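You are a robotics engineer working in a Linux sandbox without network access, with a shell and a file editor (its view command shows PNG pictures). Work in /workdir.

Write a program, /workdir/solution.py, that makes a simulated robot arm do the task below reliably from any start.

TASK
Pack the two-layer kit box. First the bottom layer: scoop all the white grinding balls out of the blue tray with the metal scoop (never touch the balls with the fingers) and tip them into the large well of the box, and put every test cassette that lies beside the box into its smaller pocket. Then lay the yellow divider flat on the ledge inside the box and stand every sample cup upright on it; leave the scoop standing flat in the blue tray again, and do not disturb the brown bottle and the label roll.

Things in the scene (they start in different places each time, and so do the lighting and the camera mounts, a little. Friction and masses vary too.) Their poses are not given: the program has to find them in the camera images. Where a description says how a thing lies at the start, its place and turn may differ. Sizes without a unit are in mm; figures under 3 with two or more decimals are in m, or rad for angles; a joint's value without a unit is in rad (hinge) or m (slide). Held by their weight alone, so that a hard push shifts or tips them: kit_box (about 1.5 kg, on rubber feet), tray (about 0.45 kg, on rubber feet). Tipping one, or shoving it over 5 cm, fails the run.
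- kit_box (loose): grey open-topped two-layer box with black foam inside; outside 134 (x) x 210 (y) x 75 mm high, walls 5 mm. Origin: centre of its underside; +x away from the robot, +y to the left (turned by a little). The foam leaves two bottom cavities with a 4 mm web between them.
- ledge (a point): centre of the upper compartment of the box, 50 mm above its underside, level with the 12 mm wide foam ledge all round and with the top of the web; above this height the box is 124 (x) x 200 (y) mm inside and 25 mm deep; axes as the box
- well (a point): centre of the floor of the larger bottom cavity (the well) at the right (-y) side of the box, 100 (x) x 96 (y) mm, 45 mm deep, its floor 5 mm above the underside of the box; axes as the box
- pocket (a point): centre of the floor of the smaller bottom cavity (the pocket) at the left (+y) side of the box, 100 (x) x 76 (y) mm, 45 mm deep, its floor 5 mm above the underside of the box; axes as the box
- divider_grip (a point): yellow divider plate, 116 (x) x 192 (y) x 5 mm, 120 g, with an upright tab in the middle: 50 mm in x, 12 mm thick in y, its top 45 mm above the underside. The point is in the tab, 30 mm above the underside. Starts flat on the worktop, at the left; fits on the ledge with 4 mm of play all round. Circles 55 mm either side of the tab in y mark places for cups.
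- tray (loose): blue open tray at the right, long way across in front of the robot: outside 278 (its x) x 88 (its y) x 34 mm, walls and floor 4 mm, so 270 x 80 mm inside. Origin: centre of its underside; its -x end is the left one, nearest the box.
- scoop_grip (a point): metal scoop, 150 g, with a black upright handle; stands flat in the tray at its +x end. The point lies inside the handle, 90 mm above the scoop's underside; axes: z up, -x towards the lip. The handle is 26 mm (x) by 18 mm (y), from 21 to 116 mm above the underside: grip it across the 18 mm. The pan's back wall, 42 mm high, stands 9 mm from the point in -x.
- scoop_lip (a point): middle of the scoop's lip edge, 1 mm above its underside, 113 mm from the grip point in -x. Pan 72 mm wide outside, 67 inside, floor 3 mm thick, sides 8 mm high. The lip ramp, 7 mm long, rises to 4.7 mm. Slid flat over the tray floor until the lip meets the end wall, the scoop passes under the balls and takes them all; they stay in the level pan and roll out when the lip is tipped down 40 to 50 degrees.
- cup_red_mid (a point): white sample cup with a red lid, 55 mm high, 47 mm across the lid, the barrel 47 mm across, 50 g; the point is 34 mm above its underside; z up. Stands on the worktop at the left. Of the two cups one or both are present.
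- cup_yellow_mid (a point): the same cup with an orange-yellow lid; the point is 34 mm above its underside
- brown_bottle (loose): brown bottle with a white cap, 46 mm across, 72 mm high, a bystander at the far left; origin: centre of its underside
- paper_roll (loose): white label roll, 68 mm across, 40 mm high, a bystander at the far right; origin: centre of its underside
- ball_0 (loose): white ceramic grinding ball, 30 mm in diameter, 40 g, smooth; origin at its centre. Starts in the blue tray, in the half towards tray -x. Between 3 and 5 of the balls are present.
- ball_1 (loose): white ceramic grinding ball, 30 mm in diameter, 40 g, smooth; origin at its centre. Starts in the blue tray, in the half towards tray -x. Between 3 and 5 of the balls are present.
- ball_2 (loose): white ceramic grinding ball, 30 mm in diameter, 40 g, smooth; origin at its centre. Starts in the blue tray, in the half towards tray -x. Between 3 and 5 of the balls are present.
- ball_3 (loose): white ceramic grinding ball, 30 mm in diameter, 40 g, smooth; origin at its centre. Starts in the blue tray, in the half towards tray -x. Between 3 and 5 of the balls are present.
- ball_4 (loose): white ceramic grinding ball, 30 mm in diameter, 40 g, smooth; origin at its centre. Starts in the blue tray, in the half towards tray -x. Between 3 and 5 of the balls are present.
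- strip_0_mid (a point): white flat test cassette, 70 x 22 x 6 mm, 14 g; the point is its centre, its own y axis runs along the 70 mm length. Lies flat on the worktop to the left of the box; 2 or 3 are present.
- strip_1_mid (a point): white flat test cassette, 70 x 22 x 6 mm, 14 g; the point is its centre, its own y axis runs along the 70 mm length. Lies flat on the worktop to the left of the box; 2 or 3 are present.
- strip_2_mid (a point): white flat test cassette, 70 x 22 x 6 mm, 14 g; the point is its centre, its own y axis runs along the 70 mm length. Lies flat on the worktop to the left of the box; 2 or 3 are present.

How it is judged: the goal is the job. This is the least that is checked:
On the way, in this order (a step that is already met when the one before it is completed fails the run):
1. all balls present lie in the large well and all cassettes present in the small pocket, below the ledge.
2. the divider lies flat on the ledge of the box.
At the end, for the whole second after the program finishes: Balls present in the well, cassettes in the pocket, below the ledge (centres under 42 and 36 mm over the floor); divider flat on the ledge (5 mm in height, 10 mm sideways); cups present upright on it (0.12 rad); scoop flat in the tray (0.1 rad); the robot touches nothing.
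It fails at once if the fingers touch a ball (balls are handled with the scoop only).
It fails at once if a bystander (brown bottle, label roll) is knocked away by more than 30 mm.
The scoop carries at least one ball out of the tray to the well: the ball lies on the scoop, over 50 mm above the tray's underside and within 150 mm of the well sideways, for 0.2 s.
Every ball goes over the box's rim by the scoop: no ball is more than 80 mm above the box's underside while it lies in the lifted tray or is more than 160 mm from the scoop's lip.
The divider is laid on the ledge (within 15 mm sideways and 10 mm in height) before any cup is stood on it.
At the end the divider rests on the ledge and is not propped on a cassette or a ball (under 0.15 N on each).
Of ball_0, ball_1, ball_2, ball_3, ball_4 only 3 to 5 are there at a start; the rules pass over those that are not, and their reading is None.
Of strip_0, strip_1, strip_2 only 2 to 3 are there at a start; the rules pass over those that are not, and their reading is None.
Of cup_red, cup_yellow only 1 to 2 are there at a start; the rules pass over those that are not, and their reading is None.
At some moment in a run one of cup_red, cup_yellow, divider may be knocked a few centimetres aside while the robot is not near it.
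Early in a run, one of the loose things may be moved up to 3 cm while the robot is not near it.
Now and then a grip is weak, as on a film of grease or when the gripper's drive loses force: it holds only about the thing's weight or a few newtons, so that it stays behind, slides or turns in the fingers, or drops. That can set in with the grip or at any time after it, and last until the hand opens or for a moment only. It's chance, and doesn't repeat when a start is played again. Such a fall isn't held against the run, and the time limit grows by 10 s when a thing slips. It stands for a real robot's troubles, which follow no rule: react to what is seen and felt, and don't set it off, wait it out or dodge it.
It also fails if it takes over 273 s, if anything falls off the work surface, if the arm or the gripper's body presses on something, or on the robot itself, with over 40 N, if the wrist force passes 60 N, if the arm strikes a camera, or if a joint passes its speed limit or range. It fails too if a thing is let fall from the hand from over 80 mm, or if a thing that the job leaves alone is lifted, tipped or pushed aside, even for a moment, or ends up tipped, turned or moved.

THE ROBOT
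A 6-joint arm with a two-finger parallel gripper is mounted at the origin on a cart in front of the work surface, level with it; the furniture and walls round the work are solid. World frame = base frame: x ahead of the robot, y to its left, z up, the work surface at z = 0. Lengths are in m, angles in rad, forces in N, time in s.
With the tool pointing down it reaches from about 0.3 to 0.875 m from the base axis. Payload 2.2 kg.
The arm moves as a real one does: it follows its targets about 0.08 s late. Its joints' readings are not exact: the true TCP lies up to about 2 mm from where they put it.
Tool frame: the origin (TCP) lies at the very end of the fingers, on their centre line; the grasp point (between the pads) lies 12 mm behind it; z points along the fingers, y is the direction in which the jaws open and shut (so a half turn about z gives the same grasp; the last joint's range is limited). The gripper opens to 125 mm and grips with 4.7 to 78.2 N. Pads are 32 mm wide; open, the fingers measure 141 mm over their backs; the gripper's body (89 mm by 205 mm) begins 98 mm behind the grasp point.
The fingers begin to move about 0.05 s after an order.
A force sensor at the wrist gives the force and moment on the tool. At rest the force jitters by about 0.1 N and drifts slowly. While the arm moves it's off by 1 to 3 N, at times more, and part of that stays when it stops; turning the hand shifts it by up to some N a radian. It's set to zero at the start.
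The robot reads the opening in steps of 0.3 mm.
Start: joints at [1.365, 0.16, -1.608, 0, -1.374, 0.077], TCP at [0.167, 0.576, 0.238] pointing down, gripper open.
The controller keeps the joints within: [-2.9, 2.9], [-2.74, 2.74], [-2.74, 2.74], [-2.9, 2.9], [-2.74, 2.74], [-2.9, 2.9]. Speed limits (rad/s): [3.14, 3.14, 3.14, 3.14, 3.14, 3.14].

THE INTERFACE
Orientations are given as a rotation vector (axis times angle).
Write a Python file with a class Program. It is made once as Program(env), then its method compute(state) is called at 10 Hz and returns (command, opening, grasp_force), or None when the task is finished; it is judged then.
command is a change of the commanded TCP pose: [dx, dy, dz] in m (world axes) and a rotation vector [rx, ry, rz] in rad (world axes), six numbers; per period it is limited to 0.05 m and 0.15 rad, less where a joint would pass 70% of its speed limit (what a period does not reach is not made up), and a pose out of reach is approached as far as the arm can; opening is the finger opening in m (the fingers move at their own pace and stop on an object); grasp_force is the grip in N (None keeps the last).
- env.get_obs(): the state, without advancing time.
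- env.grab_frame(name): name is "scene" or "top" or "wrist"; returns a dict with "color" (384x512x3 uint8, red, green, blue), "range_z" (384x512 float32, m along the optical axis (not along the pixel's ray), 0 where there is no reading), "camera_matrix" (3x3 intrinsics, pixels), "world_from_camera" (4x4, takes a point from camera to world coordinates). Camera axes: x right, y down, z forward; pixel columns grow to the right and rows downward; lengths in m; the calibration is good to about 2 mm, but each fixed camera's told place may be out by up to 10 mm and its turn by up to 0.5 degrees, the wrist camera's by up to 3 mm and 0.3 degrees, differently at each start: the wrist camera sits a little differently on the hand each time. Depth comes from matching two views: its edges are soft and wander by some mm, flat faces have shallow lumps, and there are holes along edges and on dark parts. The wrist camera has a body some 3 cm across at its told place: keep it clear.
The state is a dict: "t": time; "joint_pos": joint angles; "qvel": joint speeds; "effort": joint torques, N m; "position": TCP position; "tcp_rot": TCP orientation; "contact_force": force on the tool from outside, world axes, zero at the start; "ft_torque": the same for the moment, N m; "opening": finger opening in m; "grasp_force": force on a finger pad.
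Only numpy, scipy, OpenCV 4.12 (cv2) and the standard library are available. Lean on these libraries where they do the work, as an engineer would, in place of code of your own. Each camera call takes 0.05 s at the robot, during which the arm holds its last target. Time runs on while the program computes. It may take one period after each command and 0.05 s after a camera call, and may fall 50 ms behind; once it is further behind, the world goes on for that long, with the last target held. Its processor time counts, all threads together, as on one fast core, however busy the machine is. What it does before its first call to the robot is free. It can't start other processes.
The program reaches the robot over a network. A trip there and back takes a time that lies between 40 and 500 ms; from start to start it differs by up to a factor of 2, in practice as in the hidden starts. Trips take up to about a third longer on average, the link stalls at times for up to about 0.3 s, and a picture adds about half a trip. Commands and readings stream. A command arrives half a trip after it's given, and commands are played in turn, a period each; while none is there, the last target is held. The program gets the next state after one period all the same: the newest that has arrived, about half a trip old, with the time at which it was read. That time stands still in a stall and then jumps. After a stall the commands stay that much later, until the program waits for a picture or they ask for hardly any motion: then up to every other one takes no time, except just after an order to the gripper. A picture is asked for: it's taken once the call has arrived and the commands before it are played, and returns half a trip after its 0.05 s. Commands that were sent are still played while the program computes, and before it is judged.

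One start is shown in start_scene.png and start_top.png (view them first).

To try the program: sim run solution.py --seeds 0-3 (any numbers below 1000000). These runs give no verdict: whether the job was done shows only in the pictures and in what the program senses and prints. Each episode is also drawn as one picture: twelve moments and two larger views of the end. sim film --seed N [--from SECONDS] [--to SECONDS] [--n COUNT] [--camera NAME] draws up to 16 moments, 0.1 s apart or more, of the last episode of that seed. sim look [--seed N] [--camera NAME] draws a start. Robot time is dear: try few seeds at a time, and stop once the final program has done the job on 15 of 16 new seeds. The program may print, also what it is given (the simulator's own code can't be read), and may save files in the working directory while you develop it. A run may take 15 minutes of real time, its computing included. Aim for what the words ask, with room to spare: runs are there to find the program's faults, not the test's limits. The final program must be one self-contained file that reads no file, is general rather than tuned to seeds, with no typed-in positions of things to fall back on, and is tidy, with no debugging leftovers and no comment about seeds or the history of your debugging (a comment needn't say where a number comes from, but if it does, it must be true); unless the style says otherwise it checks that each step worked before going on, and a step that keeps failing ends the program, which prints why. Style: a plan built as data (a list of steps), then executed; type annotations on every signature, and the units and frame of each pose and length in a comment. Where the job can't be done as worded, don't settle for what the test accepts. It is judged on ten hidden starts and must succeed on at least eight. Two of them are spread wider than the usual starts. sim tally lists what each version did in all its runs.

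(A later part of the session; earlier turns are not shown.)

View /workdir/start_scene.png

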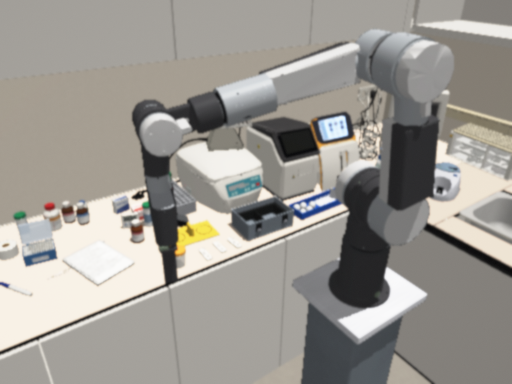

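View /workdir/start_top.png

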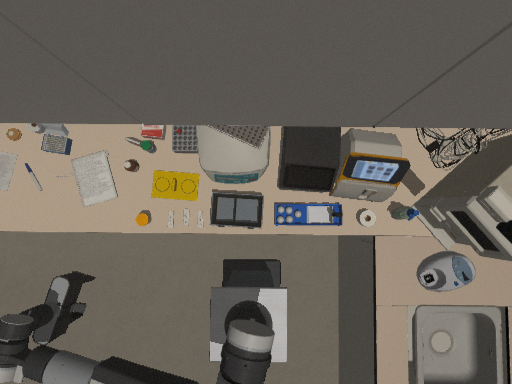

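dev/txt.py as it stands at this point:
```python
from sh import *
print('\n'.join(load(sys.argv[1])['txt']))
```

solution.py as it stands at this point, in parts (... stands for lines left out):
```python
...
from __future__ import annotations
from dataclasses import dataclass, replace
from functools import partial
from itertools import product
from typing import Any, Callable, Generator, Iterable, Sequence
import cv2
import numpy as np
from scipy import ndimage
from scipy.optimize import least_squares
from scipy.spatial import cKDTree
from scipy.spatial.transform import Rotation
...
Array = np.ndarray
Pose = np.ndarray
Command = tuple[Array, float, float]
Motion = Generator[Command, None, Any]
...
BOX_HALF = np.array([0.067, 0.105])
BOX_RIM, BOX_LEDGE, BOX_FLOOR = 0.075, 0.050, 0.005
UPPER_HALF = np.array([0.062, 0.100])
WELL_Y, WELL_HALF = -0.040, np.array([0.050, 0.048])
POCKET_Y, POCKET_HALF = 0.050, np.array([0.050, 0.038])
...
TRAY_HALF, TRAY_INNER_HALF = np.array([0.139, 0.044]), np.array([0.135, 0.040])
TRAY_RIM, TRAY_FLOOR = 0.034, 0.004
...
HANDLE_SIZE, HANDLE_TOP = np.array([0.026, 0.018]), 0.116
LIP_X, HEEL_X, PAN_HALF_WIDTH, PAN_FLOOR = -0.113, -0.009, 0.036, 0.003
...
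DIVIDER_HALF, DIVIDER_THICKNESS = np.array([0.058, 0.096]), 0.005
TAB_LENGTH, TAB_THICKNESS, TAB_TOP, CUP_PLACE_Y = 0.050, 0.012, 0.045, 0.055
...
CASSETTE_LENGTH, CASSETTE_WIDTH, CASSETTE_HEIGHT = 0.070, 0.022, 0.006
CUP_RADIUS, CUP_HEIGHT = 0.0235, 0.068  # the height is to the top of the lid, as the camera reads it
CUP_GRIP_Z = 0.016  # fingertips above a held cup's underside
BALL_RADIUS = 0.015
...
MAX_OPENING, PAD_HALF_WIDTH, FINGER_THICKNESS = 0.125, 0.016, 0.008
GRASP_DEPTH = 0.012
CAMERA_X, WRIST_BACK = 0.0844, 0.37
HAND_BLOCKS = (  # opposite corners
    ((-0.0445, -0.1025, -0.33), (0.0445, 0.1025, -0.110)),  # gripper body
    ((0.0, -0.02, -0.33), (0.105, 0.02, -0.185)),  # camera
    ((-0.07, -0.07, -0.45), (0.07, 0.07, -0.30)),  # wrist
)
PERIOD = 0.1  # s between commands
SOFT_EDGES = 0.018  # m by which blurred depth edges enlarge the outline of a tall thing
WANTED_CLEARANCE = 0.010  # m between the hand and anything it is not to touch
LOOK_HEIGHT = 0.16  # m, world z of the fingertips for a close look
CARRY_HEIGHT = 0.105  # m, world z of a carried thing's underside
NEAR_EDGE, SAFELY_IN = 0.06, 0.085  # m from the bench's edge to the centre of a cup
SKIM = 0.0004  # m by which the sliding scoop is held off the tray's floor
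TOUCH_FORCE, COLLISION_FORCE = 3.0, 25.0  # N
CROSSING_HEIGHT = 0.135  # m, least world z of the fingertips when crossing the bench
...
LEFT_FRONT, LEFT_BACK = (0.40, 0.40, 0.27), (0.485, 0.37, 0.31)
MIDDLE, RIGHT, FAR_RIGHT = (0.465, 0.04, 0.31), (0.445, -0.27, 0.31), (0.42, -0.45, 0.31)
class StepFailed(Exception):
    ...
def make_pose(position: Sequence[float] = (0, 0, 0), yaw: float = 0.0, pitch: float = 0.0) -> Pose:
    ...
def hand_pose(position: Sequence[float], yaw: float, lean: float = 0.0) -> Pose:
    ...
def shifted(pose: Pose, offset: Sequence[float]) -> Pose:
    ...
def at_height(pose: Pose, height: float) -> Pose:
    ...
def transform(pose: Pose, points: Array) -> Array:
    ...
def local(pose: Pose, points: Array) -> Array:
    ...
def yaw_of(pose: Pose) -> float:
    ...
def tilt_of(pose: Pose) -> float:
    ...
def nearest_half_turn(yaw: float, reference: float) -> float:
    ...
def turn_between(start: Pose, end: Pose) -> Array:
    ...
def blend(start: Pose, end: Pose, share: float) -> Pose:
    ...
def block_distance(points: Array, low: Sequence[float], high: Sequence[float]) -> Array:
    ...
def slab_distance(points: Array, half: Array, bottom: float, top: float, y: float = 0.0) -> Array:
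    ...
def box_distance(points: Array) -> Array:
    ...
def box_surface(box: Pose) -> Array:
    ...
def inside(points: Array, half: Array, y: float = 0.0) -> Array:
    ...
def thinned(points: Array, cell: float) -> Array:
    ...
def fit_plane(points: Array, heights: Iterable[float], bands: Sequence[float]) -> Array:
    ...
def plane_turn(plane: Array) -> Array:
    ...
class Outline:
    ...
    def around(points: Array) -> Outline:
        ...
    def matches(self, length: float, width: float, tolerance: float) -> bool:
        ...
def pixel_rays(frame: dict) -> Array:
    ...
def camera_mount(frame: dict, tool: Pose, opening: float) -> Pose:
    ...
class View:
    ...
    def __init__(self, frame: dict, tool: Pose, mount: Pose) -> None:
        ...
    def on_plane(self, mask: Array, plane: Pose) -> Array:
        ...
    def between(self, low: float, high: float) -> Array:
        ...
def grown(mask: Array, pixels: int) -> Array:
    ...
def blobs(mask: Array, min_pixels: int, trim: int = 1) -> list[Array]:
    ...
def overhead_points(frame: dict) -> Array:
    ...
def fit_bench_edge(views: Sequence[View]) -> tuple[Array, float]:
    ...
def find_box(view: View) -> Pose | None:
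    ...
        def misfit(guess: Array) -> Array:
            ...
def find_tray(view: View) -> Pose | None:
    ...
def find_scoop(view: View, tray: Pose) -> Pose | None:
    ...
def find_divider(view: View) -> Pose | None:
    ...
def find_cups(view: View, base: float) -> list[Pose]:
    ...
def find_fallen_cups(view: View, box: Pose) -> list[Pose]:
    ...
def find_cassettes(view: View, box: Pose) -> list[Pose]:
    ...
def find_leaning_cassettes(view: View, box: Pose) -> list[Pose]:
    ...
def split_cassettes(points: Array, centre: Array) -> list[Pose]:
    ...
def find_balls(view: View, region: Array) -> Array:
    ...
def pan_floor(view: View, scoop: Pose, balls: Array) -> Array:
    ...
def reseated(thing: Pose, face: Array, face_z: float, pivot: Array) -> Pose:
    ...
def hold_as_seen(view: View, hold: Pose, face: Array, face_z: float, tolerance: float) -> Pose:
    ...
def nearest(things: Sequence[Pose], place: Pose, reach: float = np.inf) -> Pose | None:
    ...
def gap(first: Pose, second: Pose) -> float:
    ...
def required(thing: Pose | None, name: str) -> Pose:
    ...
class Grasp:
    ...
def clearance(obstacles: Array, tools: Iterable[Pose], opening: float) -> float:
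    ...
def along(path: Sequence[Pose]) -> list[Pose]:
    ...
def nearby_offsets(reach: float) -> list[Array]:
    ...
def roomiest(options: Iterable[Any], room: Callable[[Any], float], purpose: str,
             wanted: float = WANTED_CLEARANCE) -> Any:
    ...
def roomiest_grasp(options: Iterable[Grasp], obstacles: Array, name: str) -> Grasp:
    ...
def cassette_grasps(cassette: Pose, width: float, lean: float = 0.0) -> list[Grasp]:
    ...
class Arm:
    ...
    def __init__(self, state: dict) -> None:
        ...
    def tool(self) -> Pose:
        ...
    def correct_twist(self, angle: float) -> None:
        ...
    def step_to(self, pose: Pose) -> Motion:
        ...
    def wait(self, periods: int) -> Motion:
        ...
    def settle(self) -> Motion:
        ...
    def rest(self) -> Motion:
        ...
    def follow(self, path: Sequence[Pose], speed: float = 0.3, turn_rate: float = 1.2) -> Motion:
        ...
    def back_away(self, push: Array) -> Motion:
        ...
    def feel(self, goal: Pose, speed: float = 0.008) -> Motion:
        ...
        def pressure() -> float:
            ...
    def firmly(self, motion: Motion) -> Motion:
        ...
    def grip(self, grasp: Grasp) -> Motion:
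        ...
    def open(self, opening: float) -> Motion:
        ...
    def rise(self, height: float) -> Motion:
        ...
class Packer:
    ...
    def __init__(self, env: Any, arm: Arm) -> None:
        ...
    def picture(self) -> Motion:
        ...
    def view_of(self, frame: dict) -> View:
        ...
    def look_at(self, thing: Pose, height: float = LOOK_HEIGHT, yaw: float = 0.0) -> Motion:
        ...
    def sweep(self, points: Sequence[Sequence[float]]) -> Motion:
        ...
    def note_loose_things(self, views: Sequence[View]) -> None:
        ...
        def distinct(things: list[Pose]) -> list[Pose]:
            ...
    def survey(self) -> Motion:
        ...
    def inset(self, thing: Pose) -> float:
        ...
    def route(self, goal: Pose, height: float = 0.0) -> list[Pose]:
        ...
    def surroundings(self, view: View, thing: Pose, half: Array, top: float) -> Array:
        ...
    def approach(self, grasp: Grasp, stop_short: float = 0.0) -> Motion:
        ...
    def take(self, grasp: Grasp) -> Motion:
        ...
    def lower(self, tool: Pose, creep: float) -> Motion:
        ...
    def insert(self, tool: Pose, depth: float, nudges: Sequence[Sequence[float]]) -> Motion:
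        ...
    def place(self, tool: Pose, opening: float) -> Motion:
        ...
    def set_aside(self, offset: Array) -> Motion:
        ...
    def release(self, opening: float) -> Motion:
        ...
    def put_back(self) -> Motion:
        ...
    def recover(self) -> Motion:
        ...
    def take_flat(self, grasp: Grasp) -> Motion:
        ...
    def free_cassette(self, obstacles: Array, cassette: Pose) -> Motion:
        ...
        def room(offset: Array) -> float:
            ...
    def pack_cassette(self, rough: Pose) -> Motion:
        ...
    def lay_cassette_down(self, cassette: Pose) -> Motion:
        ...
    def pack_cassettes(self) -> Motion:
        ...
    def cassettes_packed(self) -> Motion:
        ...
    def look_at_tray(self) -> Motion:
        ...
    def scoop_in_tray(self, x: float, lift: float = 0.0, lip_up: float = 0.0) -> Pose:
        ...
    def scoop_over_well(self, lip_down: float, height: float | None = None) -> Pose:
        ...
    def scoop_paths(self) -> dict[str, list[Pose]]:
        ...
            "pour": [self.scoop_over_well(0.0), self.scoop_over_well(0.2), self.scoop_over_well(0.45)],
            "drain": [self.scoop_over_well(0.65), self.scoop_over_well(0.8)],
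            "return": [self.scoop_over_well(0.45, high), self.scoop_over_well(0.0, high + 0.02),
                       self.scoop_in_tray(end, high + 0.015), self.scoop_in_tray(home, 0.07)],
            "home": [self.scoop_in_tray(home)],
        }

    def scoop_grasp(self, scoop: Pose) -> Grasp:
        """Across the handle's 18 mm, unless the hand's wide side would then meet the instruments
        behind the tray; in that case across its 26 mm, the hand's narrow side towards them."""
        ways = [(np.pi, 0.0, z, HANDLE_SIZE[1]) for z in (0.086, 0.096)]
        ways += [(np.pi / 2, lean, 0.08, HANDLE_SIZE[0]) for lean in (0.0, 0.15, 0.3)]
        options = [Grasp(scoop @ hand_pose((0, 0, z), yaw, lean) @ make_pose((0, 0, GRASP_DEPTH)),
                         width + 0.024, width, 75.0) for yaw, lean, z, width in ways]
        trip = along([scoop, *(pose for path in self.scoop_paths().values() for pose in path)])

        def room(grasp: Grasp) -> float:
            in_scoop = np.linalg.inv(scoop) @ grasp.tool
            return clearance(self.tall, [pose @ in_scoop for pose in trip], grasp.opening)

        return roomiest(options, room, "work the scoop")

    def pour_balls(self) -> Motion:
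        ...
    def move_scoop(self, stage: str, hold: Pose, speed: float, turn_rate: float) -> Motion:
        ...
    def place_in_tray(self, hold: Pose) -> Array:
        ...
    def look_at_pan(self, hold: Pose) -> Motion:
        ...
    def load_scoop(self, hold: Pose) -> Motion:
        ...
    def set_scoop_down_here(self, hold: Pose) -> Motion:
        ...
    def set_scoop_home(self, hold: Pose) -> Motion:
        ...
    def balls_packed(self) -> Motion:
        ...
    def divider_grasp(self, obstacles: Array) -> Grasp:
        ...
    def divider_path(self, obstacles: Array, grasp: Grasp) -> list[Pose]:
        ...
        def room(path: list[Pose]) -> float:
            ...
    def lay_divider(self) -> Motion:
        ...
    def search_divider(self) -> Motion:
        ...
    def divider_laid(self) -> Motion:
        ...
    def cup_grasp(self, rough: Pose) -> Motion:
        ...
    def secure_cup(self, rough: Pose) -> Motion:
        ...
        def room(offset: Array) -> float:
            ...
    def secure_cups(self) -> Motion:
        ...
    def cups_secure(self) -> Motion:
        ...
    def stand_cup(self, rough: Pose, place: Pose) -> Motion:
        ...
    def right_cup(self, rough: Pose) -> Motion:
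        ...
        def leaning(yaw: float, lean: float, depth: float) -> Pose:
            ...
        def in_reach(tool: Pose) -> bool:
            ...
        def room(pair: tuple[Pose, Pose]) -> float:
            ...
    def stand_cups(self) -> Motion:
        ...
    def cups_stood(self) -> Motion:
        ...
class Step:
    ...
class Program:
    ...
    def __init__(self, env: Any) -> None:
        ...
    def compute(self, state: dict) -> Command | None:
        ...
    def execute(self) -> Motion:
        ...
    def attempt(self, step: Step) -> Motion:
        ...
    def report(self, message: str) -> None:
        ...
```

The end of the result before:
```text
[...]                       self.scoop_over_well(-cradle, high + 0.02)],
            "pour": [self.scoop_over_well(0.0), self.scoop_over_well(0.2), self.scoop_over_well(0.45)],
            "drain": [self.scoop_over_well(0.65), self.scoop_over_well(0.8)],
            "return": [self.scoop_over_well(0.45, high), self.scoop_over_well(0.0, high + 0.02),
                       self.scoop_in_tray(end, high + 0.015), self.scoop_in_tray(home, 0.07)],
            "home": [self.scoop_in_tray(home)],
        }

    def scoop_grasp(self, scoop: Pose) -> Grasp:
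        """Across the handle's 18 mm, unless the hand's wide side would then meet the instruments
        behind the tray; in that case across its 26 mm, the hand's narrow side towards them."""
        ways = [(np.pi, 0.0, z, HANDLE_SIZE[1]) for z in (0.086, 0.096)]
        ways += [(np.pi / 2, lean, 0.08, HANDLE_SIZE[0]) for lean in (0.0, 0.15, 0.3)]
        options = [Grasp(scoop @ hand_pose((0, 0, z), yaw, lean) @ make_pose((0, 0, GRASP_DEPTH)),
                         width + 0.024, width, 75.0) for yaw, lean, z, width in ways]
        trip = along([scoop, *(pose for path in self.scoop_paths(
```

```bash
cd /workdir; n=$(grep -n "def scoop_grasp" solution.py | cut -d: -f1); sed -n "$n,\$p" solution.py
```

```bash
cd /workdir; rm -rf dev/d/*; cat dev/dbg.py; ls dev; time sim run dev/dbg.py --seeds 7,33
```

```text
    def scoop_grasp(self, scoop: Pose) -> Grasp:
        """Across the handle's 18 mm, unless the hand's wide side would then meet the instruments
        behind the tray; in that case across its 26 mm, the hand's narrow side towards them."""
        ways = [(np.pi, 0.0, z, HANDLE_SIZE[1]) for z in (0.086, 0.096)]
        ways += [(np.pi / 2, lean, 0.08, HANDLE_SIZE[0]) for lean in (0.0, 0.15, 0.3)]
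        options = [Grasp(scoop @ hand_pose((0, 0, z), yaw, lean) @ make_pose((0, 0, GRASP_DEPTH)),
                         width + 0.024, width, 75.0) for yaw, lean, z, width in ways]
        trip = along([scoop, *(pose for path in self.scoop_paths().values() for pose in path)])

        def room(grasp: Grasp) -> float:
            in_scoop = np.linalg.inv(scoop) @ grasp.tool
            return clearance(self.tall, [pose @ in_scoop for pose in trip], grasp.opening)

        return roomiest(options, room, "work the scoop")

    def pour_balls(self) -> Motion:
        """One round trip of the scoop: under the balls, to the well, and back into the tray."""
        scoop, balls = yield from self.look_at_tray()
        self.ball_count = max(self.ball_count, len(balls))
        if not len(balls):
            return
        view = yield from self.look_at(scoop, 0.17)
        scoop = required(find_scoop(view, self.tray), "the scoop's handle")
        grasp = self.scoop_grasp(scoop)
        hold = np.linalg.inv(scoop) @ grasp.tool  # tool in the scoop frame
        yield from self.approach(grasp)
        yield from self.arm.grip(grasp)
        try:
            yield from self.arm.firmly(self.load_scoop(hold))
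        except StepFailed:
            yield from self.set_scoop_down_here(hold)
            raise
        yield from self.move_scoop("lift", hold, 0.05, 0.25)
        yield from self.move_scoop("carry", hold, 0.13, 0.7)
        sag, _ = yield from self.look_at_pan(hold)
        if 0.003 < sag < 0.05:
            hold = shifted(hold, (0, 0, sag))
        yield from self.move_scoop("pour", hold, 0.1, 0.25)
        yield from self.move_scoop("drain", hold, 0.1, 0.4)
        yield from self.arm.wait(8)
        yield from self.move_scoop("return", hold, 0.2, 0.7)
        yield from self.set_scoop_home(hold)

    def move_scoop(self, stage: str, hold: Pose, speed: float, turn_rate: float) -> Motion:
        """Take the scoop along one stage (m/s, rad/s); hold: the tool in the scoop frame."""
        yield from self.arm.follow([pose @ hold for pose in self.scoop_paths()[stage]], speed, turn_rate)

    def place_in_tray(self, hold: Pose) -> Array:
        """Where the held scoop's origin is meant to be now (m, tray frame)."""
        return local(self.tray, (self.arm.target @ np.linalg.inv(hold))[:3, 3])

    def look_at_pan(self, hold: Pose) -> Motion:
        """Return how far (m) the pan hangs below its place in the hand, and how many balls it shows."""
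        view = yield from self.picture()
        scoop = view.tool @ np.linalg.inv(hold)
        middle = scoop @ make_pose(((LIP_X + HEEL_X) / 2, 0, 0))
        relative = local(middle, view.points)
        over_pan = inside(relative, np.array([(HEEL_X - LIP_X) / 2, PAN_HALF_WIDTH]))
        balls = find_balls(view, over_pan & (relative[..., 2] < 0.042) & (relative[..., 2] > -0.02))
        floor = local(scoop, pan_floor(view, scoop, balls))
        return PAN_FLOOR - np.median(floor[:, 2]) if len(floor) > 40 else np.inf, len(balls)

    def load_scoop(self, hold: Pose) -> Motion:
        """Slide under the balls to the end wall, tip the lip up, and see that they are on the pan."""
        centred = self.scoop_in_tray(self.place_in_tray(hold)[0] - 0.003, SKIM)
        near_wall, at_wall = self.scoop_paths()["slide"]
        yield from self.arm.follow([centred @ hold, near_wall @ hold], speed=0.05)
        yield from self.arm.feel(at_wall @ hold)
        yield from self.move_scoop("cradle", hold, 0.04, 0.25)
        sag, balls = yield from self.look_at_pan(hold)
        if sag > 0.005:
            raise StepFailed("the scoop slipped in the fingers")
        if not balls:
            raise StepFailed("the scoop came up empty")

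    def set_scoop_down_here(self, hold: Pose) -> Motion:
        """Level the scoop, stand it in the tray where it is, and let go."""
        if self.arm.held:
            opening = self.arm.held.opening
            x = self.place_in_tray(hold)[0] + 0.002
            yield from self.arm.follow([self.scoop_in_tray(x, 0.008) @ hold], speed=0.02, turn_rate=0.15)
            yield from self.arm.feel(self.scoop_in_tray(x, -0.001) @ hold)
            yield from self.arm.open(opening)

    def set_scoop_home(self, hold: Pose) -> Motion:
        """From above the tray's far end: see how the scoop sits in the hand and stand it there."""
        view = yield from self.picture()
        floor = pan_floor(view, view.tool @ np.linalg.inv(hold), np.zeros((0, 3)))
        home = self.scoop_paths()["home"][0] @ hold_as_seen(view, hold, floor, PAN_FLOOR, 0.04)
        across = self.tray[:3, 1]
        yield from self.arm.follow([shifted(home, (0, 0, 0.05))], speed=0.1, turn_rate=0.5)
        yield from self.insert(home, TRAY_RIM - TRAY_FLOOR, [-0.003 * across, 0.003 * across])

    def balls_packed(self) -> Motion:
        """Check: the scoop stands in the emptied tray and every ball lies low in the well."""
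        _, left_over = yield from self.look_at_tray()
        if len(left_over):
            raise StepFailed("there are still balls in the tray")
        view = yield from self.look_at(self.box, 0.18)
        self.box = required(find_box(view), "the box")
        in_box = local(self.box, view.points)
        balls = find_balls(view, inside(in_box, WELL_HALF, WELL_Y))
        low = int((balls[:, 2] < BOX_LEDGE - BALL_RADIUS).sum())
        if low < max(self.ball_count, 1):
            raise StepFailed(f"the tray is empty but {low} of {self.ball_count} balls lie in the well")

    # Divider

    def divider_grasp(self, obstacles: Array) -> Grasp:
        """Across the tab's thickness, leaning back if need be; failing that, across its length."""
        ways = [(0.0, lean, TAB_THICKNESS) for lean in (0.0, 0.17, 0.33)]
        ways += [(np.pi / 2, 0.0, TAB_LENGTH), (-np.pi / 2, 0.0, TAB_LENGTH), (-np.pi / 2, 0.25, TAB_LENGTH)]
        options = [Grasp(self.divider @ hand_pose((0, 0, 0.026), yaw, lean) @ make_pose((0, 0, GRASP_DEPTH)),
                         width + 0.026, width, 60.0) for yaw, lean, width in ways]
        return roomiest_grasp(options, obstacles, "the divider")

    def divider_path(self, obstacles: Array, grasp: Grasp) -> list[Pose]:
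        """World poses of the divider on its way to above the box.

        A corner may lie under an overhang, so it can be drawn aside before it goes up.
        """
        start, hover = self.divider, at_height(self.box, CARRY_HEIGHT)
        in_divider = np.linalg.inv(start) @ grasp.tool  # tool in the divider frame
        raised = obstacles[obstacles[:, 2] > start[2, 3] + 0.02]
        options = []
        for x, y in sorted(product(np.arange(0, -0.09, -0.02), np.arange(-0.02, 0.07, 0.02)), key=np.linalg.norm):
            aside = shifted(start, (x, y, 0.015))
            up = at_height(aside, max(CARRY_HEIGHT, aside[2, 3]))
            options.append([aside, up, shifted(hover, (0, up[1, 3] - hover[1, 3], 0)), hover])

        def room(path: list[Pose]) -> float:
            poses = along(path)
            plate = min(slab_distance(local(pose, raised), DIVIDER_HALF, 0, DIVIDER_THICKNESS).min()
                        for pose in poses)
            return min(plate, clearance(raised, [pose @ in_divider for pose in poses], grasp.width))

        if start[2, 3] > BOX_LEDGE / 2:  # caught in the box, it can only come straight up
            return [shifted(start, (0, 0, 0.03)), at_height(start, CARRY_HEIGHT + 0.02), hover]
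        return roomiest(options, room, "carry the divider")

    def lay_divider(self) -> Motion:
        """Lift the divider by its tab, see how it sits in the hand, and lower it onto the ledge."""
        view = yield from self.look_at(self.divider, 0.21 + self.divider[2, 3])
        if (divider := find_divider(view)) is None:
            rough = yield from self.search_divider()
            view = yield from self.look_at(rough, 0.21 + rough[2, 3])
            divider = required(find_divider(view), "the divider")
        self.divider = divider
        obstacles = self.surroundings(view, divider, DIVIDER_HALF + 0.005, TAB_TOP + 0.008)
        grasp = self.divider_grasp(obstacles)
        in_divider = np.linalg.inv(divider) @ grasp.tool  # tool in the divider frame
        path = [pose @ in_divider for pose in self.divider_path(obstacles, grasp)]

        yield from self.approach(grasp)
        yield from self.take(grasp)
        yield from self.arm.follow(path[:2], speed=0.1)
        yield from self.arm.follow(path[2:], speed=0.2, turn_rate=0.8)
        view = yield from self.picture()
        expected = view.tool @ np.linalg.inv(in_divider)
        face = view.points[view.yellow & view.smooth & view.clear][::5]
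        face = face[inside(local(expected, face), DIVIDER_HALF)]
        in_divider = hold_as_seen(view, in_divider, face, DIVIDER_THICKNESS, 0.03)

        ledge = at_height(self.box, BOX_LEDGE)
        nudges = [self.box[:3, :3] @ (x, y, 0) for x, y in product((-0.003, 0.003), repeat=2)]
        yield from self.arm.follow([shifted(ledge, (0, 0, 0.045)) @ in_divider], speed=0.07, turn_rate=0.5)
        yield from self.insert(ledge @ in_divider, BOX_RIM - BOX_LEDGE, nudges)

    def search_divider(self) -> Motion:
        """Return the divider's world pose as seen from the survey points."""
        for point in (LEFT_BACK, LEFT_FRONT, MIDDLE):
            view, = yield from self.sweep([point])
            if (divider := find_divider(view)) is not None:
                return divider
        raise StepFailed("the divider is not in sight")

    def divider_laid(self) -> Motion:
        """Check: the divider lies flat on the ledge."""
        view = yield from self.look_at(self.box, 0.18)
        self.divider = divider = required(find_divider(view), "the divider in the box")
        if gap(divider, self.box) > 0.009 or abs(divider[2, 3] - BOX_LEDGE) > 0.004 or tilt_of(divider) > 0.03:
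            raise StepFailed("the divider does not lie flat on the ledge")

    # Cups

    def cup_grasp(self, rough: Pose) -> Motion:
        """Look at the cup near a world pose; return a grasp on it and the world points round it."""
        view = yield from self.look_at(rough)
        cup = required(nearest(find_cups(view, rough[2, 3]), rough, 0.09), "the cup")
        obstacles = self.surroundings(view, cup, np.full(2, CUP_RADIUS + 0.006), CUP_HEIGHT + 0.008)
        options = [Grasp(hand_pose(cup[:3, 3] + (0, 0, CUP_GRIP_Z), yaw), opening, 2 * CUP_RADIUS, 25.0)
                   for opening, yaw in product((0.075, 0.06), (0, 0.5, -0.5, 1.0, -1.0, 1.57))]
        return roomiest_grasp(options, obstacles, "a cup"), obstacles

    def secure_cup(self, rough: Pose) -> Motion:
        """Set the cup near a world pose further in from the edge, clear of everything else."""
        grasp, obstacles = yield from self.cup_grasp(rough)
        low_things = cKDTree(obstacles[obstacles[:, 2] < 0.1, :2])

        def room(offset: Array) -> float:
            way = along([grasp.tool, shifted(grasp.tool, offset)])[1:]
            spare = low_things.query([tool[:2, 3] for tool in way])[0] - CUP_RADIUS
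            return min(spare[-1], spare.min() + 0.02, clearance(obstacles, way[-1:], grasp.opening) + 0.02) - 0.02

        offsets = [offset for offset in nearby_offsets(0.105) if self.inset(shifted(grasp.tool, offset)) > SAFELY_IN]
        offset = roomiest(offsets, room, "set a cup further in")
        yield from self.approach(grasp)
        yield from self.take(grasp)
        yield from self.set_aside(offset)

    def secure_cups(self) -> Motion:
        """Move in the cups that a small knock would send off the bench."""
        for cup in self.cups:
            if self.inset(cup) < NEAR_EDGE:
                yield from self.secure_cup(cup)

    def cups_secure(self) -> Motion:
        """Check: no cup stands near the edge."""
        self.note_loose_things((yield from self.sweep([LEFT_FRONT, LEFT_BACK])))
        self.cup_spots = list(self.cups)
        if any(self.inset(cup) < NEAR_EDGE for cup in self.cups):
            raise StepFailed("a cup still stands near the edge")

    def stand_cup(self, rough: Pose, place: Pose) -> Motion:
        """Pick up the cup near a world pose and stand it at another (origin on its underside)."""
        grasp, _ = yield from self.cup_grasp(rough)
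        yield from self.approach(grasp)
        yield from self.take(grasp)

        in_cup = hand_pose((0, 0, CUP_GRIP_Z), 0.0)  # tool in the cup frame
        passes_cup = any(other[1, 3] > place[1, 3] for other in self.stood)
        in_the_way = DIVIDER_THICKNESS + CUP_HEIGHT if passes_cup else TAB_TOP
        hover = at_height(place, BOX_LEDGE + in_the_way + 0.022) @ in_cup
        yield from self.arm.follow(self.route(hover), speed=0.22)
        view = yield from self.picture()
        face = view.points[(view.red | view.yellow) & view.smooth]
        relative = local(view.tool @ np.linalg.inv(in_cup), face)
        face = face[inside(relative, np.full(2, 0.04)) & (relative[:, 2] > 0.005)]
        in_cup = hold_as_seen(view, in_cup, face, CUP_HEIGHT, 0.08)
        yield from self.arm.follow([shifted(place, (0, 0, 0.045)) @ in_cup], speed=0.12)
        yield from self.place(place @ in_cup, 2 * CUP_RADIUS + 0.014)
        self.stood.append(place)

    def right_cup(self, rough: Pose) -> Motion:
        """Stand the fallen cup near a world pose upright where a cup first stood.

        The hand leans towards the lid to take it and the other way to set it down.
        """
        vacant = [spot for spot in self.cup_spots if nearest(self.cups, spot, 0.06) is None]
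        spot = make_pose((*required(nearest(vacant, rough), "a place for the fallen cup")[:2, 3], CUP_HEIGHT / 2))
        view = yield from self.look_at(spot)
        bench = thinned(view.points[view.between(0.012, 0.1)], 0.004)
        view = yield from self.look_at(rough, LOOK_HEIGHT + rough[2, 3] - CUP_RADIUS)
        cup = required(nearest(find_fallen_cups(view, self.box), rough, 0.06), "the fallen cup")
        half = np.array([CUP_HEIGHT / 2 + 0.012, CUP_RADIUS + 0.008])
        obstacles = self.surroundings(view, make_pose(cup[:3, 3] - (0, 0, CUP_RADIUS), yaw_of(cup)), half, 0.07)
        obstacles = np.vstack([obstacles, box_surface(self.box)])
        bench = np.vstack([self.tall, bench[~inside(local(cup, bench), half + 0.01)]])

        def leaning(yaw: float, lean: float, depth: float) -> Pose:
            """Tool pose with the pads' lowest corner a depth (m) below the cup's centre."""
            corner = shifted(cup, (0, 0, -depth))[:3, 3]
            return hand_pose(corner, yaw, lean) @ make_pose((np.sign(lean) * PAD_HALF_WIDTH, 0, 0))

        def in_reach(tool: Pose) -> bool:
            return np.linalg.norm(transform(tool, np.array([0.0, 0.0, -WRIST_BACK]))[:2]) > 0.28

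        yaws = [(yaw, side) for side, turns in product((1, -1), (-1, 0, 1))
                if -1.9 < (yaw := yaw_of(cup) + (side < 0) * np.pi + 2 * np.pi * turns) < 2.3]
        pairs = []
        for depth, lean, (yaw, side), final_yaw in product((0.014, 0.002), (0.78, 0.6), yaws,
                                                           (0.4, 0.0, 1.0, 1.57, -1.2)):
            tool = leaning(yaw, -side * lean, depth)
            lid_up = spot @ make_pose(yaw=final_yaw + (side < 0) * np.pi, pitch=-np.pi / 2)
            pairs.append((tool, lid_up @ np.linalg.inv(cup) @ tool))
        opening = 2 * CUP_RADIUS + 0.016

        def room(pair: tuple[Pose, Pose]) -> float:
            return min(clearance(obstacles, pair[:1], opening), clearance(bench, pair[1:], opening))

        pair = roomiest((p for p in pairs if all(map(in_reach, p))), room, "right the fallen cup")
        grasp, upright = Grasp(pair[0], opening, 2 * CUP_RADIUS - 0.002, 30.0, room=0.0), pair[1]
        yield from self.approach(grasp)
        yield from self.take(grasp)
        yield from self.arm.rise(0.18)
        for tool in (grasp.tool, upright):
            yield from self.arm.follow(self.route(hand_pose((*tool[:2, 3], 0.18), yaw_of(tool))), speed=0.15)
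        yield from self.arm.follow([at_height(upright, 0.13)], speed=0.1, turn_rate=0.7)
        yield from self.lower(shifted(upright, (0, 0, -0.005)), 0.025)
        yield from self.release(opening)
        self.cups.append(at_height(spot, 0.0))

    def stand_cups(self) -> Motion:
        """Fill the marked circles, the one further from the waiting cups first."""
        circles = [self.divider @ make_pose((0, y, DIVIDER_THICKNESS)) for y in (-CUP_PLACE_Y, CUP_PLACE_Y)]
        while self.fallen:
            yield from self.right_cup(self.fallen.pop(0))
        while self.cups:
            free = [circle for circle in circles if nearest(self.stood, circle, 0.05) is None]
            if not free:
                raise StepFailed("there is no free place on the divider")
            place = free[0] if len(self.cups) > 1 else free[-1]
            yield from self.stand_cup(self.cups.pop(0), make_pose(place[:3, 3], yaw_of(place)))

    def cups_stood(self) -> Motion:
        """Check: no cup is left on the bench, and as many stand on the divider as were ever seen."""
        left = yield from self.sweep([LEFT_FRONT, LEFT_BACK])
        view = yield from self.look_at(self.box, 0.21)
        self.stood = find_cups(view, BOX_LEDGE + DIVIDER_THICKNESS)
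        self.note_loose_things([view, *left])
        if len(self.stood) < self.cup_count:
            raise StepFailed(f"{len(self.stood)} of {self.cup_count} cups stand on the divider")


@dataclass
class Step:
    """One stage of the plan: act, then check; repeated until the check passes or tries run out."""

    name: str
    act: Callable[[], Motion]
    check: Callable[[], Motion] | None
    tries: int
    essential: bool = True  # whether the job cannot go on without it


class Program:
    """Builds the plan and runs it, one command per call."""

    def __init__(self, env: Any) -> None:
        self.arm = Arm(env.get_obs())
        self.packer = packer = Packer(env, self.arm)
        self.plan = [
            Step("survey the bench", packer.survey, None, 2),
            Step("move cups in from the edge", packer.secure_cups, packer.cups_secure, 2, essential=False),
            Step("put the cassettes into the pocket", packer.pack_cassettes, packer.cassettes_packed, 6),
            Step("scoop the balls into the well", packer.pour_balls, packer.balls_packed, 4),
            Step("lay the divider on the ledge", packer.lay_divider, packer.divider_laid, 4),
            Step("stand the cups on the divider", packer.stand_cups, packer.cups_stood, 5),
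        ]
        self.commands = self.execute()

    def compute(self, state: dict) -> Command | None:
        self.arm.state = state
        return next(self.commands, None)

    def execute(self) -> Motion:
        """Work through the plan; an essential step that keeps failing ends it."""
        for step in self.plan:
            for _ in range(step.tries):
                try:
                    yield from self.attempt(step)
                except StepFailed as failure:
                    self.report(f"{step.name}: {failure}")
                else:
                    self.report(f"done: {step.name}")
                    break
            else:
                self.report(f"could not {step.name} in {step.tries} tries")
                if step.essential or self.arm.held:
                    return

    def attempt(self, step: Step) -> Motion:
        """Act, recover if that goes wrong, then check; the check also updates what is left to do."""
        try:
            yield from step.act()
        except StepFailed as failure:
            yield from self.packer.recover()
            if step.check is None or self.arm.held:
                raise
            self.report(f"{step.name}: {failure}")
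        if step.check is not None:
            yield from step.check()

    def report(self, message: str) -> None:
        print(f"{self.arm.state['t']:6.1f} s  {message}")
```

```text
import sys,os,pickle,zlib; sys.path.insert(0,'/workdir')
import numpy as np, solution as S, traceback
np.set_printoptions(precision=1,suppress=True,linewidth=200)
def f(p):
    if p is None: return None
    if isinstance(p,list): return [f(q) for q in p]
    if p.shape==(4,4): return '(%.1f %.1f %.1f y%.1f t%.1f)'%(*p[:3,3]*1e3,np.degrees(S.yaw_of(p)),np.degrees(min(S.tilt_of(p),np.pi-S.tilt_of(p))))
    return str(len(p))+str((p*1e3).round().astype(int).tolist())
V=os.path.exists('/workdir/dev/verbose')
LOG=[];CUR={}
def say(*a):
    s=' '.join(map(str,('%.1f'%CUR['p'].arm.state['t'],)+a));LOG.append(s)
    if V:print('   ',s)
def wrap(n):
    g=getattr(S,n)
    def w(*a,**k):
        r=g(*a,**k); say(n,f(r), ('from '+f(a[0]) if n=='reseated' else '')); return r
    setattr(S,n,w)
for n in dir(S):
    if n.startswith('find_') or n=='reseated':wrap(n)
_r=S.roomiest
def roomiest(o,room,purpose,*a):
    o=list(o);vals=[]
    def rr(x): v=room(x);vals.append(round(v*1e3));return v
    try: return _r(o,rr,purpose,*a)
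    finally:
        if purpose!='move the hand' or len(vals)>1: say(purpose,vals)
S.roomiest=roomiest
_f=S.Arm.feel
def feel(s,goal,**k):
    r=yield from _f(s,goal,**k); say('feel',r,'left',(goal[:3,3]-s.target[:3,3])*1e3); return r
S.Arm.feel=feel
class Env:
    def __init__(s,e): s.e=e;s.fr=[]
    def get_obs(s): return s.e.get_obs()
    def grab_frame(s,n):
        x=s.e.grab_frame(n)
        if n!='wrist': return x
        s.fr.append((CUR['p'].arm.state['t'],x if len(s.fr)<44 else None)); say('pic',len(s.fr)-1); return x
class Program(S.Program):
    def __init__(s,env):
        s.env=Env(env);CUR['p']=s;s.log=[];LOG.clear();super().__init__(s.env)
    def report(s,m): LOG.append(m);super().report(m)
    def compute(s,st):
        try: r=super().compute(st)
        except Exception: traceback.print_exc(file=sys.stdout); r=None
        s.log.append((st,s.arm.target,s.arm.held.width if s.arm.held else 0))
        if r is None:
            n=os.urandom(2).hex();print('log',n,'twist',round(S.yaw_of(s.arm.twist),4),[l for l in LOG if "work the scoop" in l or "the divider [" in l])
            F=np.array([np.linalg.norm(x[0]['contact_force']) for x in s.log]);print('forces>20',[(round(s.log[i][0]['t'],1),round(F[i])) for i in range(1,len(F)-1) if F[i]>20 and F[i]==F[max(0,i-10):i+10].max()])
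            H=[(x[0]['t'],x[0]['grasp_force']) for x in s.log if x[2] and x[0]['grasp_force']<12]
            if H:print('weak force',len(H),[round(h[0],1) for i,h in enumerate(H) if i==0 or h[0]-H[i-1][0]>1])
            pickle.dump(dict(fr=s.env.fr,log=s.log,txt=LOG,mount=s.packer.mount,told=s.packer.told_mount,twist=s.arm.twist,tall=s.packer.tall),open('/workdir/dev/d/r_%s.pkl'%n,'wb'))
        return r
a.png
b.png
cap.py
d
dbg.py
ed.py
ft.py
inj.py
inj2.py
inject.json
k.py
p1.py
sh.py
steps.json
survey.py
t10.py
t2.py
t3.py
t5.py
t6.py
t7.py
t8.py
t9.py
txt.py
v.py
v2.py
v3.py
v4.py
seed 7: ran (155.03 s, 1.57 s of it while the program computed)
  peaks (forces smoothed over 0.04 s; joint_speed as a share of its limit): {'wrist_N': 19.18, 'joint_speed': 0.49}
  printed:
       7.2 s  done: survey the bench
      25.6 s  done: move cups in from the edge
      65.9 s  done: put the cassettes into the pocket
      99.8 s  done: scoop the balls into the well
     118.6 s  done: lay the divider on the ledge
     153.2 s  done: stand the cups on the divider
    log bd90 twist 0.0216 ['68.9 work the scoop [-2, -2, 24]', '101.7 grip the divider [14]', '101.7 carry the divider [15]']
    forces>20 [(58.1, 20)]
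seed 33: ran (160.21 s, 1.41 s of it while the program computed)
  peaks (forces smoothed over 0.04 s; joint_speed as a share of its limit): {'wrist_N': 16.6, 'joint_speed': 0.4}
  printed:
       7.1 s  done: survey the bench
      24.6 s  done: move cups in from the edge
      83.5 s  done: put the cassettes into the pocket
     118.5 s  done: scoop the balls into the well
     137.5 s  done: lay the divider on the ledge
     158.5 s  done: stand the cups on the divider
    log ee7d twist 0.0139 ['86.5 work the scoop [11]', '120.2 grip the divider [17]', '120.2 carry the divider [20]']
    forces>20 []
seed 7 drawn, picture: /workdir/pics/film_65_7.png
seed 33 drawn, picture: /workdir/pics/film_65_33.png
2 run

real	2m42.451s
user	0m0.039s
sys	0m0.007s
```

View /workdir/pics/film_65_33.png

View /workdir/pics/film_65_7.png

```bash
cd /workdir; python3 dev/txt.py ee7d | cut -c1-260; python3 dev/txt.py bd90 | cut -c1-260 | head -40
```

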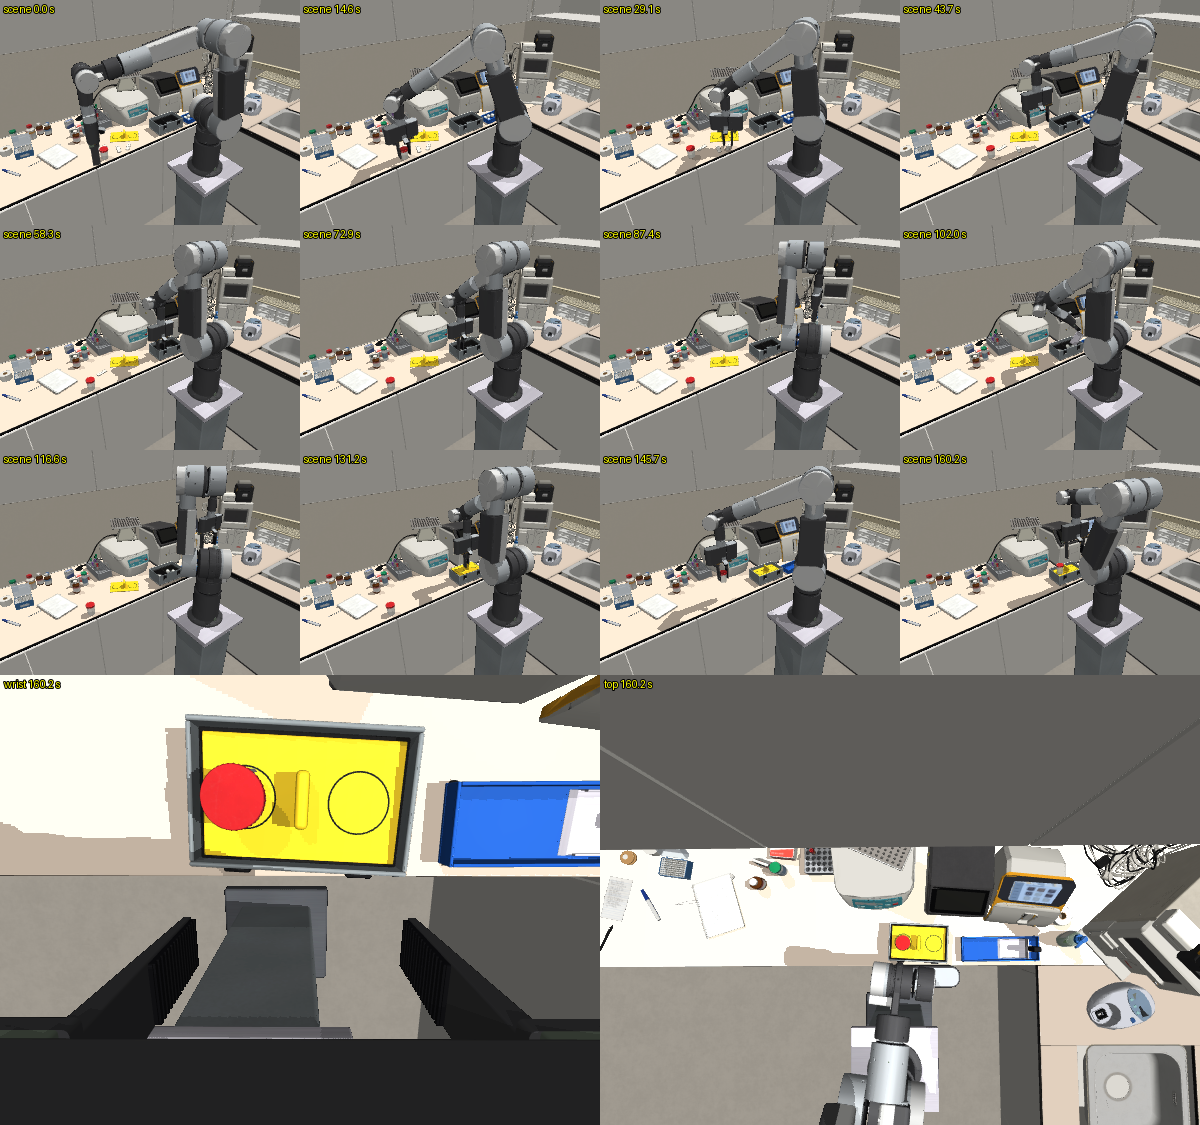

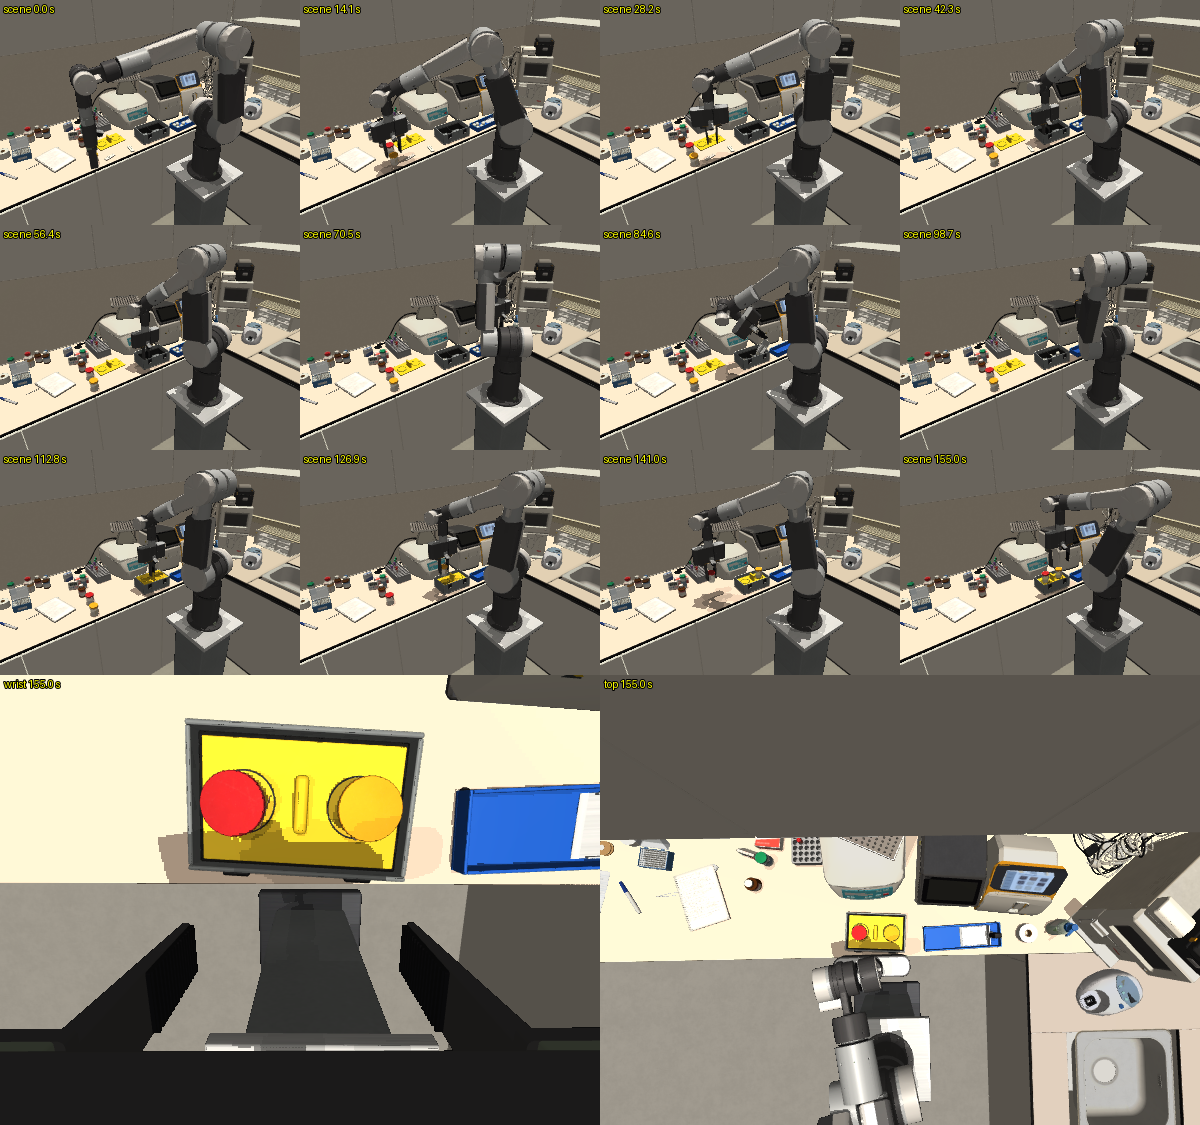

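```text
1.8 pic 0
2.8 pic 1
4.3 pic 2
5.9 pic 3
7.1 pic 4
7.1 find_box (460.3 -89.8 0.0 y-2.7 t0.0) 
7.1 find_tray (438.5 -386.7 0.0 y-89.5 t0.0) 
7.1 find_divider (538.2 219.3 -0.0 y-31.3 t0.1) 
7.1 find_cassettes ['(512.3 401.9 0.0 y102.1 t0.0)', '(436.9 322.2 0.0 y164.8 t0.0)', '(420.7 259.4 0.0 y140.0 t0.0)'] 
7.1 find_cassettes ['(512.7 401.4 0.0 y101.6 t0.0)', '(420.2 259.0 0.0 y138.7 t0.0)', '(440.4 321.9 0.0 y159.0 t0.0)'] 
7.1 find_cassettes ['(512.8 399.4 0.0 y103.2 t0.0)', '(422.8 256.4 0.0 y136.8 t0.0)', '(439.2 319.4 0.0 y161.6 t0.0)'] 
7.1 find_cups ['(413.9 430.4 0.6 y0.0 t0.0)'] 
7.1 find_cups ['(414.1 431.1 0.6 y0.0 t0.0)'] 
7.1 find_cups [] 
7.1 find_fallen_cups [] 
7.1 find_fallen_cups [] 
7.1 find_fallen_cups [] 
done: survey the bench
11.6 pic 5
11.6 find_cups ['(412.3 430.3 0.6 y0.0 t0.0)'] 
11.6 grip a cup [50]
11.6 set a cup further in [-19, -18, -17, -15, -8, -12, 4, -34, -33, -30, -30, -17, -9, 17]
20.4 feel False left [0. 0. 0.]
23.6 pic 6
24.6 pic 7
24.6 find_cassettes ['(512.3 401.5 0.0 y101.7 t0.0)', '(437.6 321.9 0.0 y163.3 t0.0)', '(419.9 259.2 0.0 y141.8 t0.0)'] 
24.6 find_cassettes ['(513.0 401.2 0.0 y103.0 t0.0)', '(440.9 321.6 0.0 y162.1 t0.0)', '(421.1 258.9 0.0 y137.0 t0.0)'] 
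24.6 find_cups ['(473.4 488.9 0.6 y0.0 t0.0)'] 
24.6 find_cups ['(475.1 488.9 0.5 y0.0 t0.0)'] 
24.6 find_fallen_cups [] 
24.6 find_fallen_cups [] 
done: move cups in from the edge
26.5 pic 8
26.5 find_cassettes ['(440.1 321.3 0.0 y162.5 t0.0)', '(421.4 259.0 0.0 y139.7 t0.0)'] 
26.5 grip a cassette [27]
32.0 feel True left [ 0.   0.  -6.9]
35.5 pic 9
35.5 find_box (460.8 -88.9 0.0 y-2.7 t0.0) 
40.7 feel True left [ 0.   0.  -6.3]
44.5 pic 10
44.5 find_cassettes ['(511.8 401.7 0.0 y103.1 t0.0)', '(438.5 321.4 0.0 y161.8 t0.0)'] 
44.5 grip a cassette [50]
49.6 feel True left [ 0.   0.  -6.9]
53.3 pic 11
53.3 find_box (460.7 -89.1 0.0 y-2.5 t0.0) 
57.7 feel True left [ 0.  0. -6.]
61.7 pic 12
61.7 find_cassettes ['(512.0 402.0 0.0 y102.4 t0.0)'] 
61.7 grip a cassette [50]
66.9 feel True left [-0.   0.  -6.3]
71.0 pic 13
71.0 find_box (460.6 -88.9 0.0 y-2.5 t0.0) 
76.2 feel True left [ 0.   0.  -4.8]
79.9 pic 14
80.9 pic 15
83.5 pic 16
83.5 find_box (460.7 -89.3 0.0 y-2.6 t0.0) 
83.5 find_cassettes [] 
83.5 find_cassettes [] 
83.5 find_cassettes [] 
83.5 find_cups [] 
83.5 find_cups ['(412.6 516.6 0.5 y0.0 t0.0)'] 
83.5 find_cups [] 
83.5 find_fallen_cups [] 
83.5 find_fallen_cups [] 
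83.5 find_fallen_cups [] 
83.5 find_leaning_cassettes [] 
done: put the cassettes into the pocket
85.5 pic 17
85.5 find_tray (436.3 -386.7 0.0 y-89.6 t0.0) 
85.5 find_scoop (436.0 -492.3 4.0 y-89.6 t0.0) 
85.5 find_balls 4[[453, -274, 19], [455, -309, 19], [447, -344, 19], [415, -272, 19]] 
85.5 reseated (436.0 -492.3 4.2 y-89.6 t0.5) from (436.0 -492.3 4.0 y-89.6 t0.0)
86.5 pic 18
86.5 find_scoop (435.9 -494.8 4.0 y-89.6 t0.0) 
86.5 work the scoop [11]
94.2 feel False left [0. 0. 0.]
95.3 pic 19
95.3 find_balls 4[[428, -319, 37], [459, -319, 38], [414, -345, 33], [444, -344, 33]] 
98.0 pic 20
98.0 find_balls 4[[448, -211, 116], [478, -212, 117], [433, -235, 112], [462, -238, 112]] 
105.7 pic 21
105.7 reseated (436.1 -493.3 74.1 y-89.5 t0.1) from (436.2 -492.6 73.4 y-89.5 t0.3)
113.0 feel True left [ 0.   0.  -5.6]
116.6 pic 22
116.6 find_tray (436.2 -386.8 0.0 y-89.5 t0.0) 
116.6 find_scoop (436.9 -492.1 4.0 y-89.5 t0.0) 
116.6 find_balls 0[] 
116.6 reseated (436.9 -492.1 4.3 y-89.5 t0.3) from (436.9 -492.1 4.0 y-89.5 t0.0)
118.5 pic 23
118.5 find_box (460.7 -89.3 0.0 y-2.6 t0.0) 
118.5 find_balls 4[[493, -132, 20], [465, -163, 20], [428, -144, 20], [426, -98, 20]] 
done: scoop the balls into the well
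120.2 pic 24
120.2 find_divider (538.5 218.8 0.1 y-31.3 t0.0) 
120.2 grip the divider [17]
120.2 carry the divider [20]
127.9 pic 25
127.9 reseated (460.2 -88.0 105.3 y-2.5 t0.3) from (460.2 -88.0 105.8 y-2.5 t0.4)
134.8 feel True left [ 0.   0.  -6.9]
137.5 pic 26
137.5 find_divider (460.6 -89.2 50.6 y-2.7 t0.0) 
done: lay the divider on the ledge
140.3 pic 27
140.3 find_cups ['(410.7 519.0 0.5 y0.0 t0.0)'] 
140.3 grip a cup [50]
147.4 pic 28
147.4 reseated (462.8 -33.2 117.1 y-2.6 t0.3) from (462.7 -33.2 118.2 y-2.6 t0.4)
151.3 feel True left [ 0.   0.  -6.9]
154.9 pic 29
155.9 pic 30
158.5 pic 31
158.5 find_cups ['(462.1 -35.6 56.0 y0.0 t0.0)'] 
158.5 find_cassettes [] 
158.5 find_cassettes [] 
158.5 find_cassettes [] 
158.5 find_cups [] 
158.5 find_cups [] 
158.5 find_cups [] 
158.5 find_fallen_cups [] 
158.5 find_fallen_cups [] 
158.5 find_fallen_cups [] 
done: stand the cups on the divider
1.8 pic 0
2.8 pic 1
4.5 pic 2
6.1 pic 3
7.2 pic 4
7.2 find_box (466.2 28.6 0.0 y-3.1 t0.0) 
7.2 find_tray (445.0 -283.4 0.0 y-87.4 t0.0) 
7.2 find_divider (581.9 307.0 0.0 y4.6 t0.0) 
7.2 find_cassettes ['(423.3 232.8 0.0 y172.7 t0.0)', '(423.5 379.6 0.0 y104.1 t0.0)'] 
7.2 find_cassettes ['(422.6 383.2 0.0 y105.1 t0.0)', '(423.6 233.1 0.0 y168.4 t0.0)'] 
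7.2 find_cassettes ['(423.1 229.7 0.0 y169.6 t0.0)', '(422.3 377.9 0.0 y106.7 t0.0)'] 
7.2 find_cups ['(534.3 458.9 0.2 y0.0 t0.0)', '(424.3 479.6 0.2 y0.0 t0.0)'] 
7.2 find_cups ['(533.2 457.7 0.2 y0.0 t0.0)', '(426.8 478.3 0.1 y0.0 t0.0)'] 
7.2 find_cups [] 
7.2 find_fallen_cups [] 
7.2 find_fallen_cups [] 
7.2 find_fallen_cups [] 
done: survey the bench
12.3 pic 5
12.3 find_cups ['(424.3 481.7 0.1 y0.0 t0.0)'] 
12.3 grip a cup [28]
12.3 set a cup further in [-2, -5, 4, -4, 13]
21.4 feel True left [ 0.   0.  -6.3]
24.6 pic 6
25.6 pic 7
25.6 find_cassettes ['(423.6 232.9 0.0 y172.9 t0.0)', '(423.5 381.6 0.0 y102.9 t0.0)'] 
25.6 find_cassettes ['(422.8 384.2 0.0 y104.9 t0.0)', '(423.7 232.9 0.0 y170.3 t0.0)'] 
25.6 find_cups ['(533.4 459.2 0.2 y0.0 t0.0)', '(468.6 507.6 0.3 y0.0 t0.0)'] 
25.6 find_cups ['(533.6 457.0 0.3 y0.0 t0.0)', '(469.9 507.1 -0.1 y0.0 t0.0)'] 
25.6 find_fallen_cups [] 
25.6 find_fallen_cups [] 
done: move cups in from the edge
27.4 pic 8
27.4 find_cassettes ['(421.8 233.6 0.0 y173.0 t0.0)', '(421.8 382.3 0.0 y104.0 t0.0)'] 
27.4 grip a cassette [50]
33.1 feel True left [ 0.  0. -7.]
36.5 pic 9
36.5 find_box (466.1 29.3 0.0 y-2.9 t0.0) 
42.8 feel True left [ 0.   0.  -8.1]
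46.2 pic 10
```

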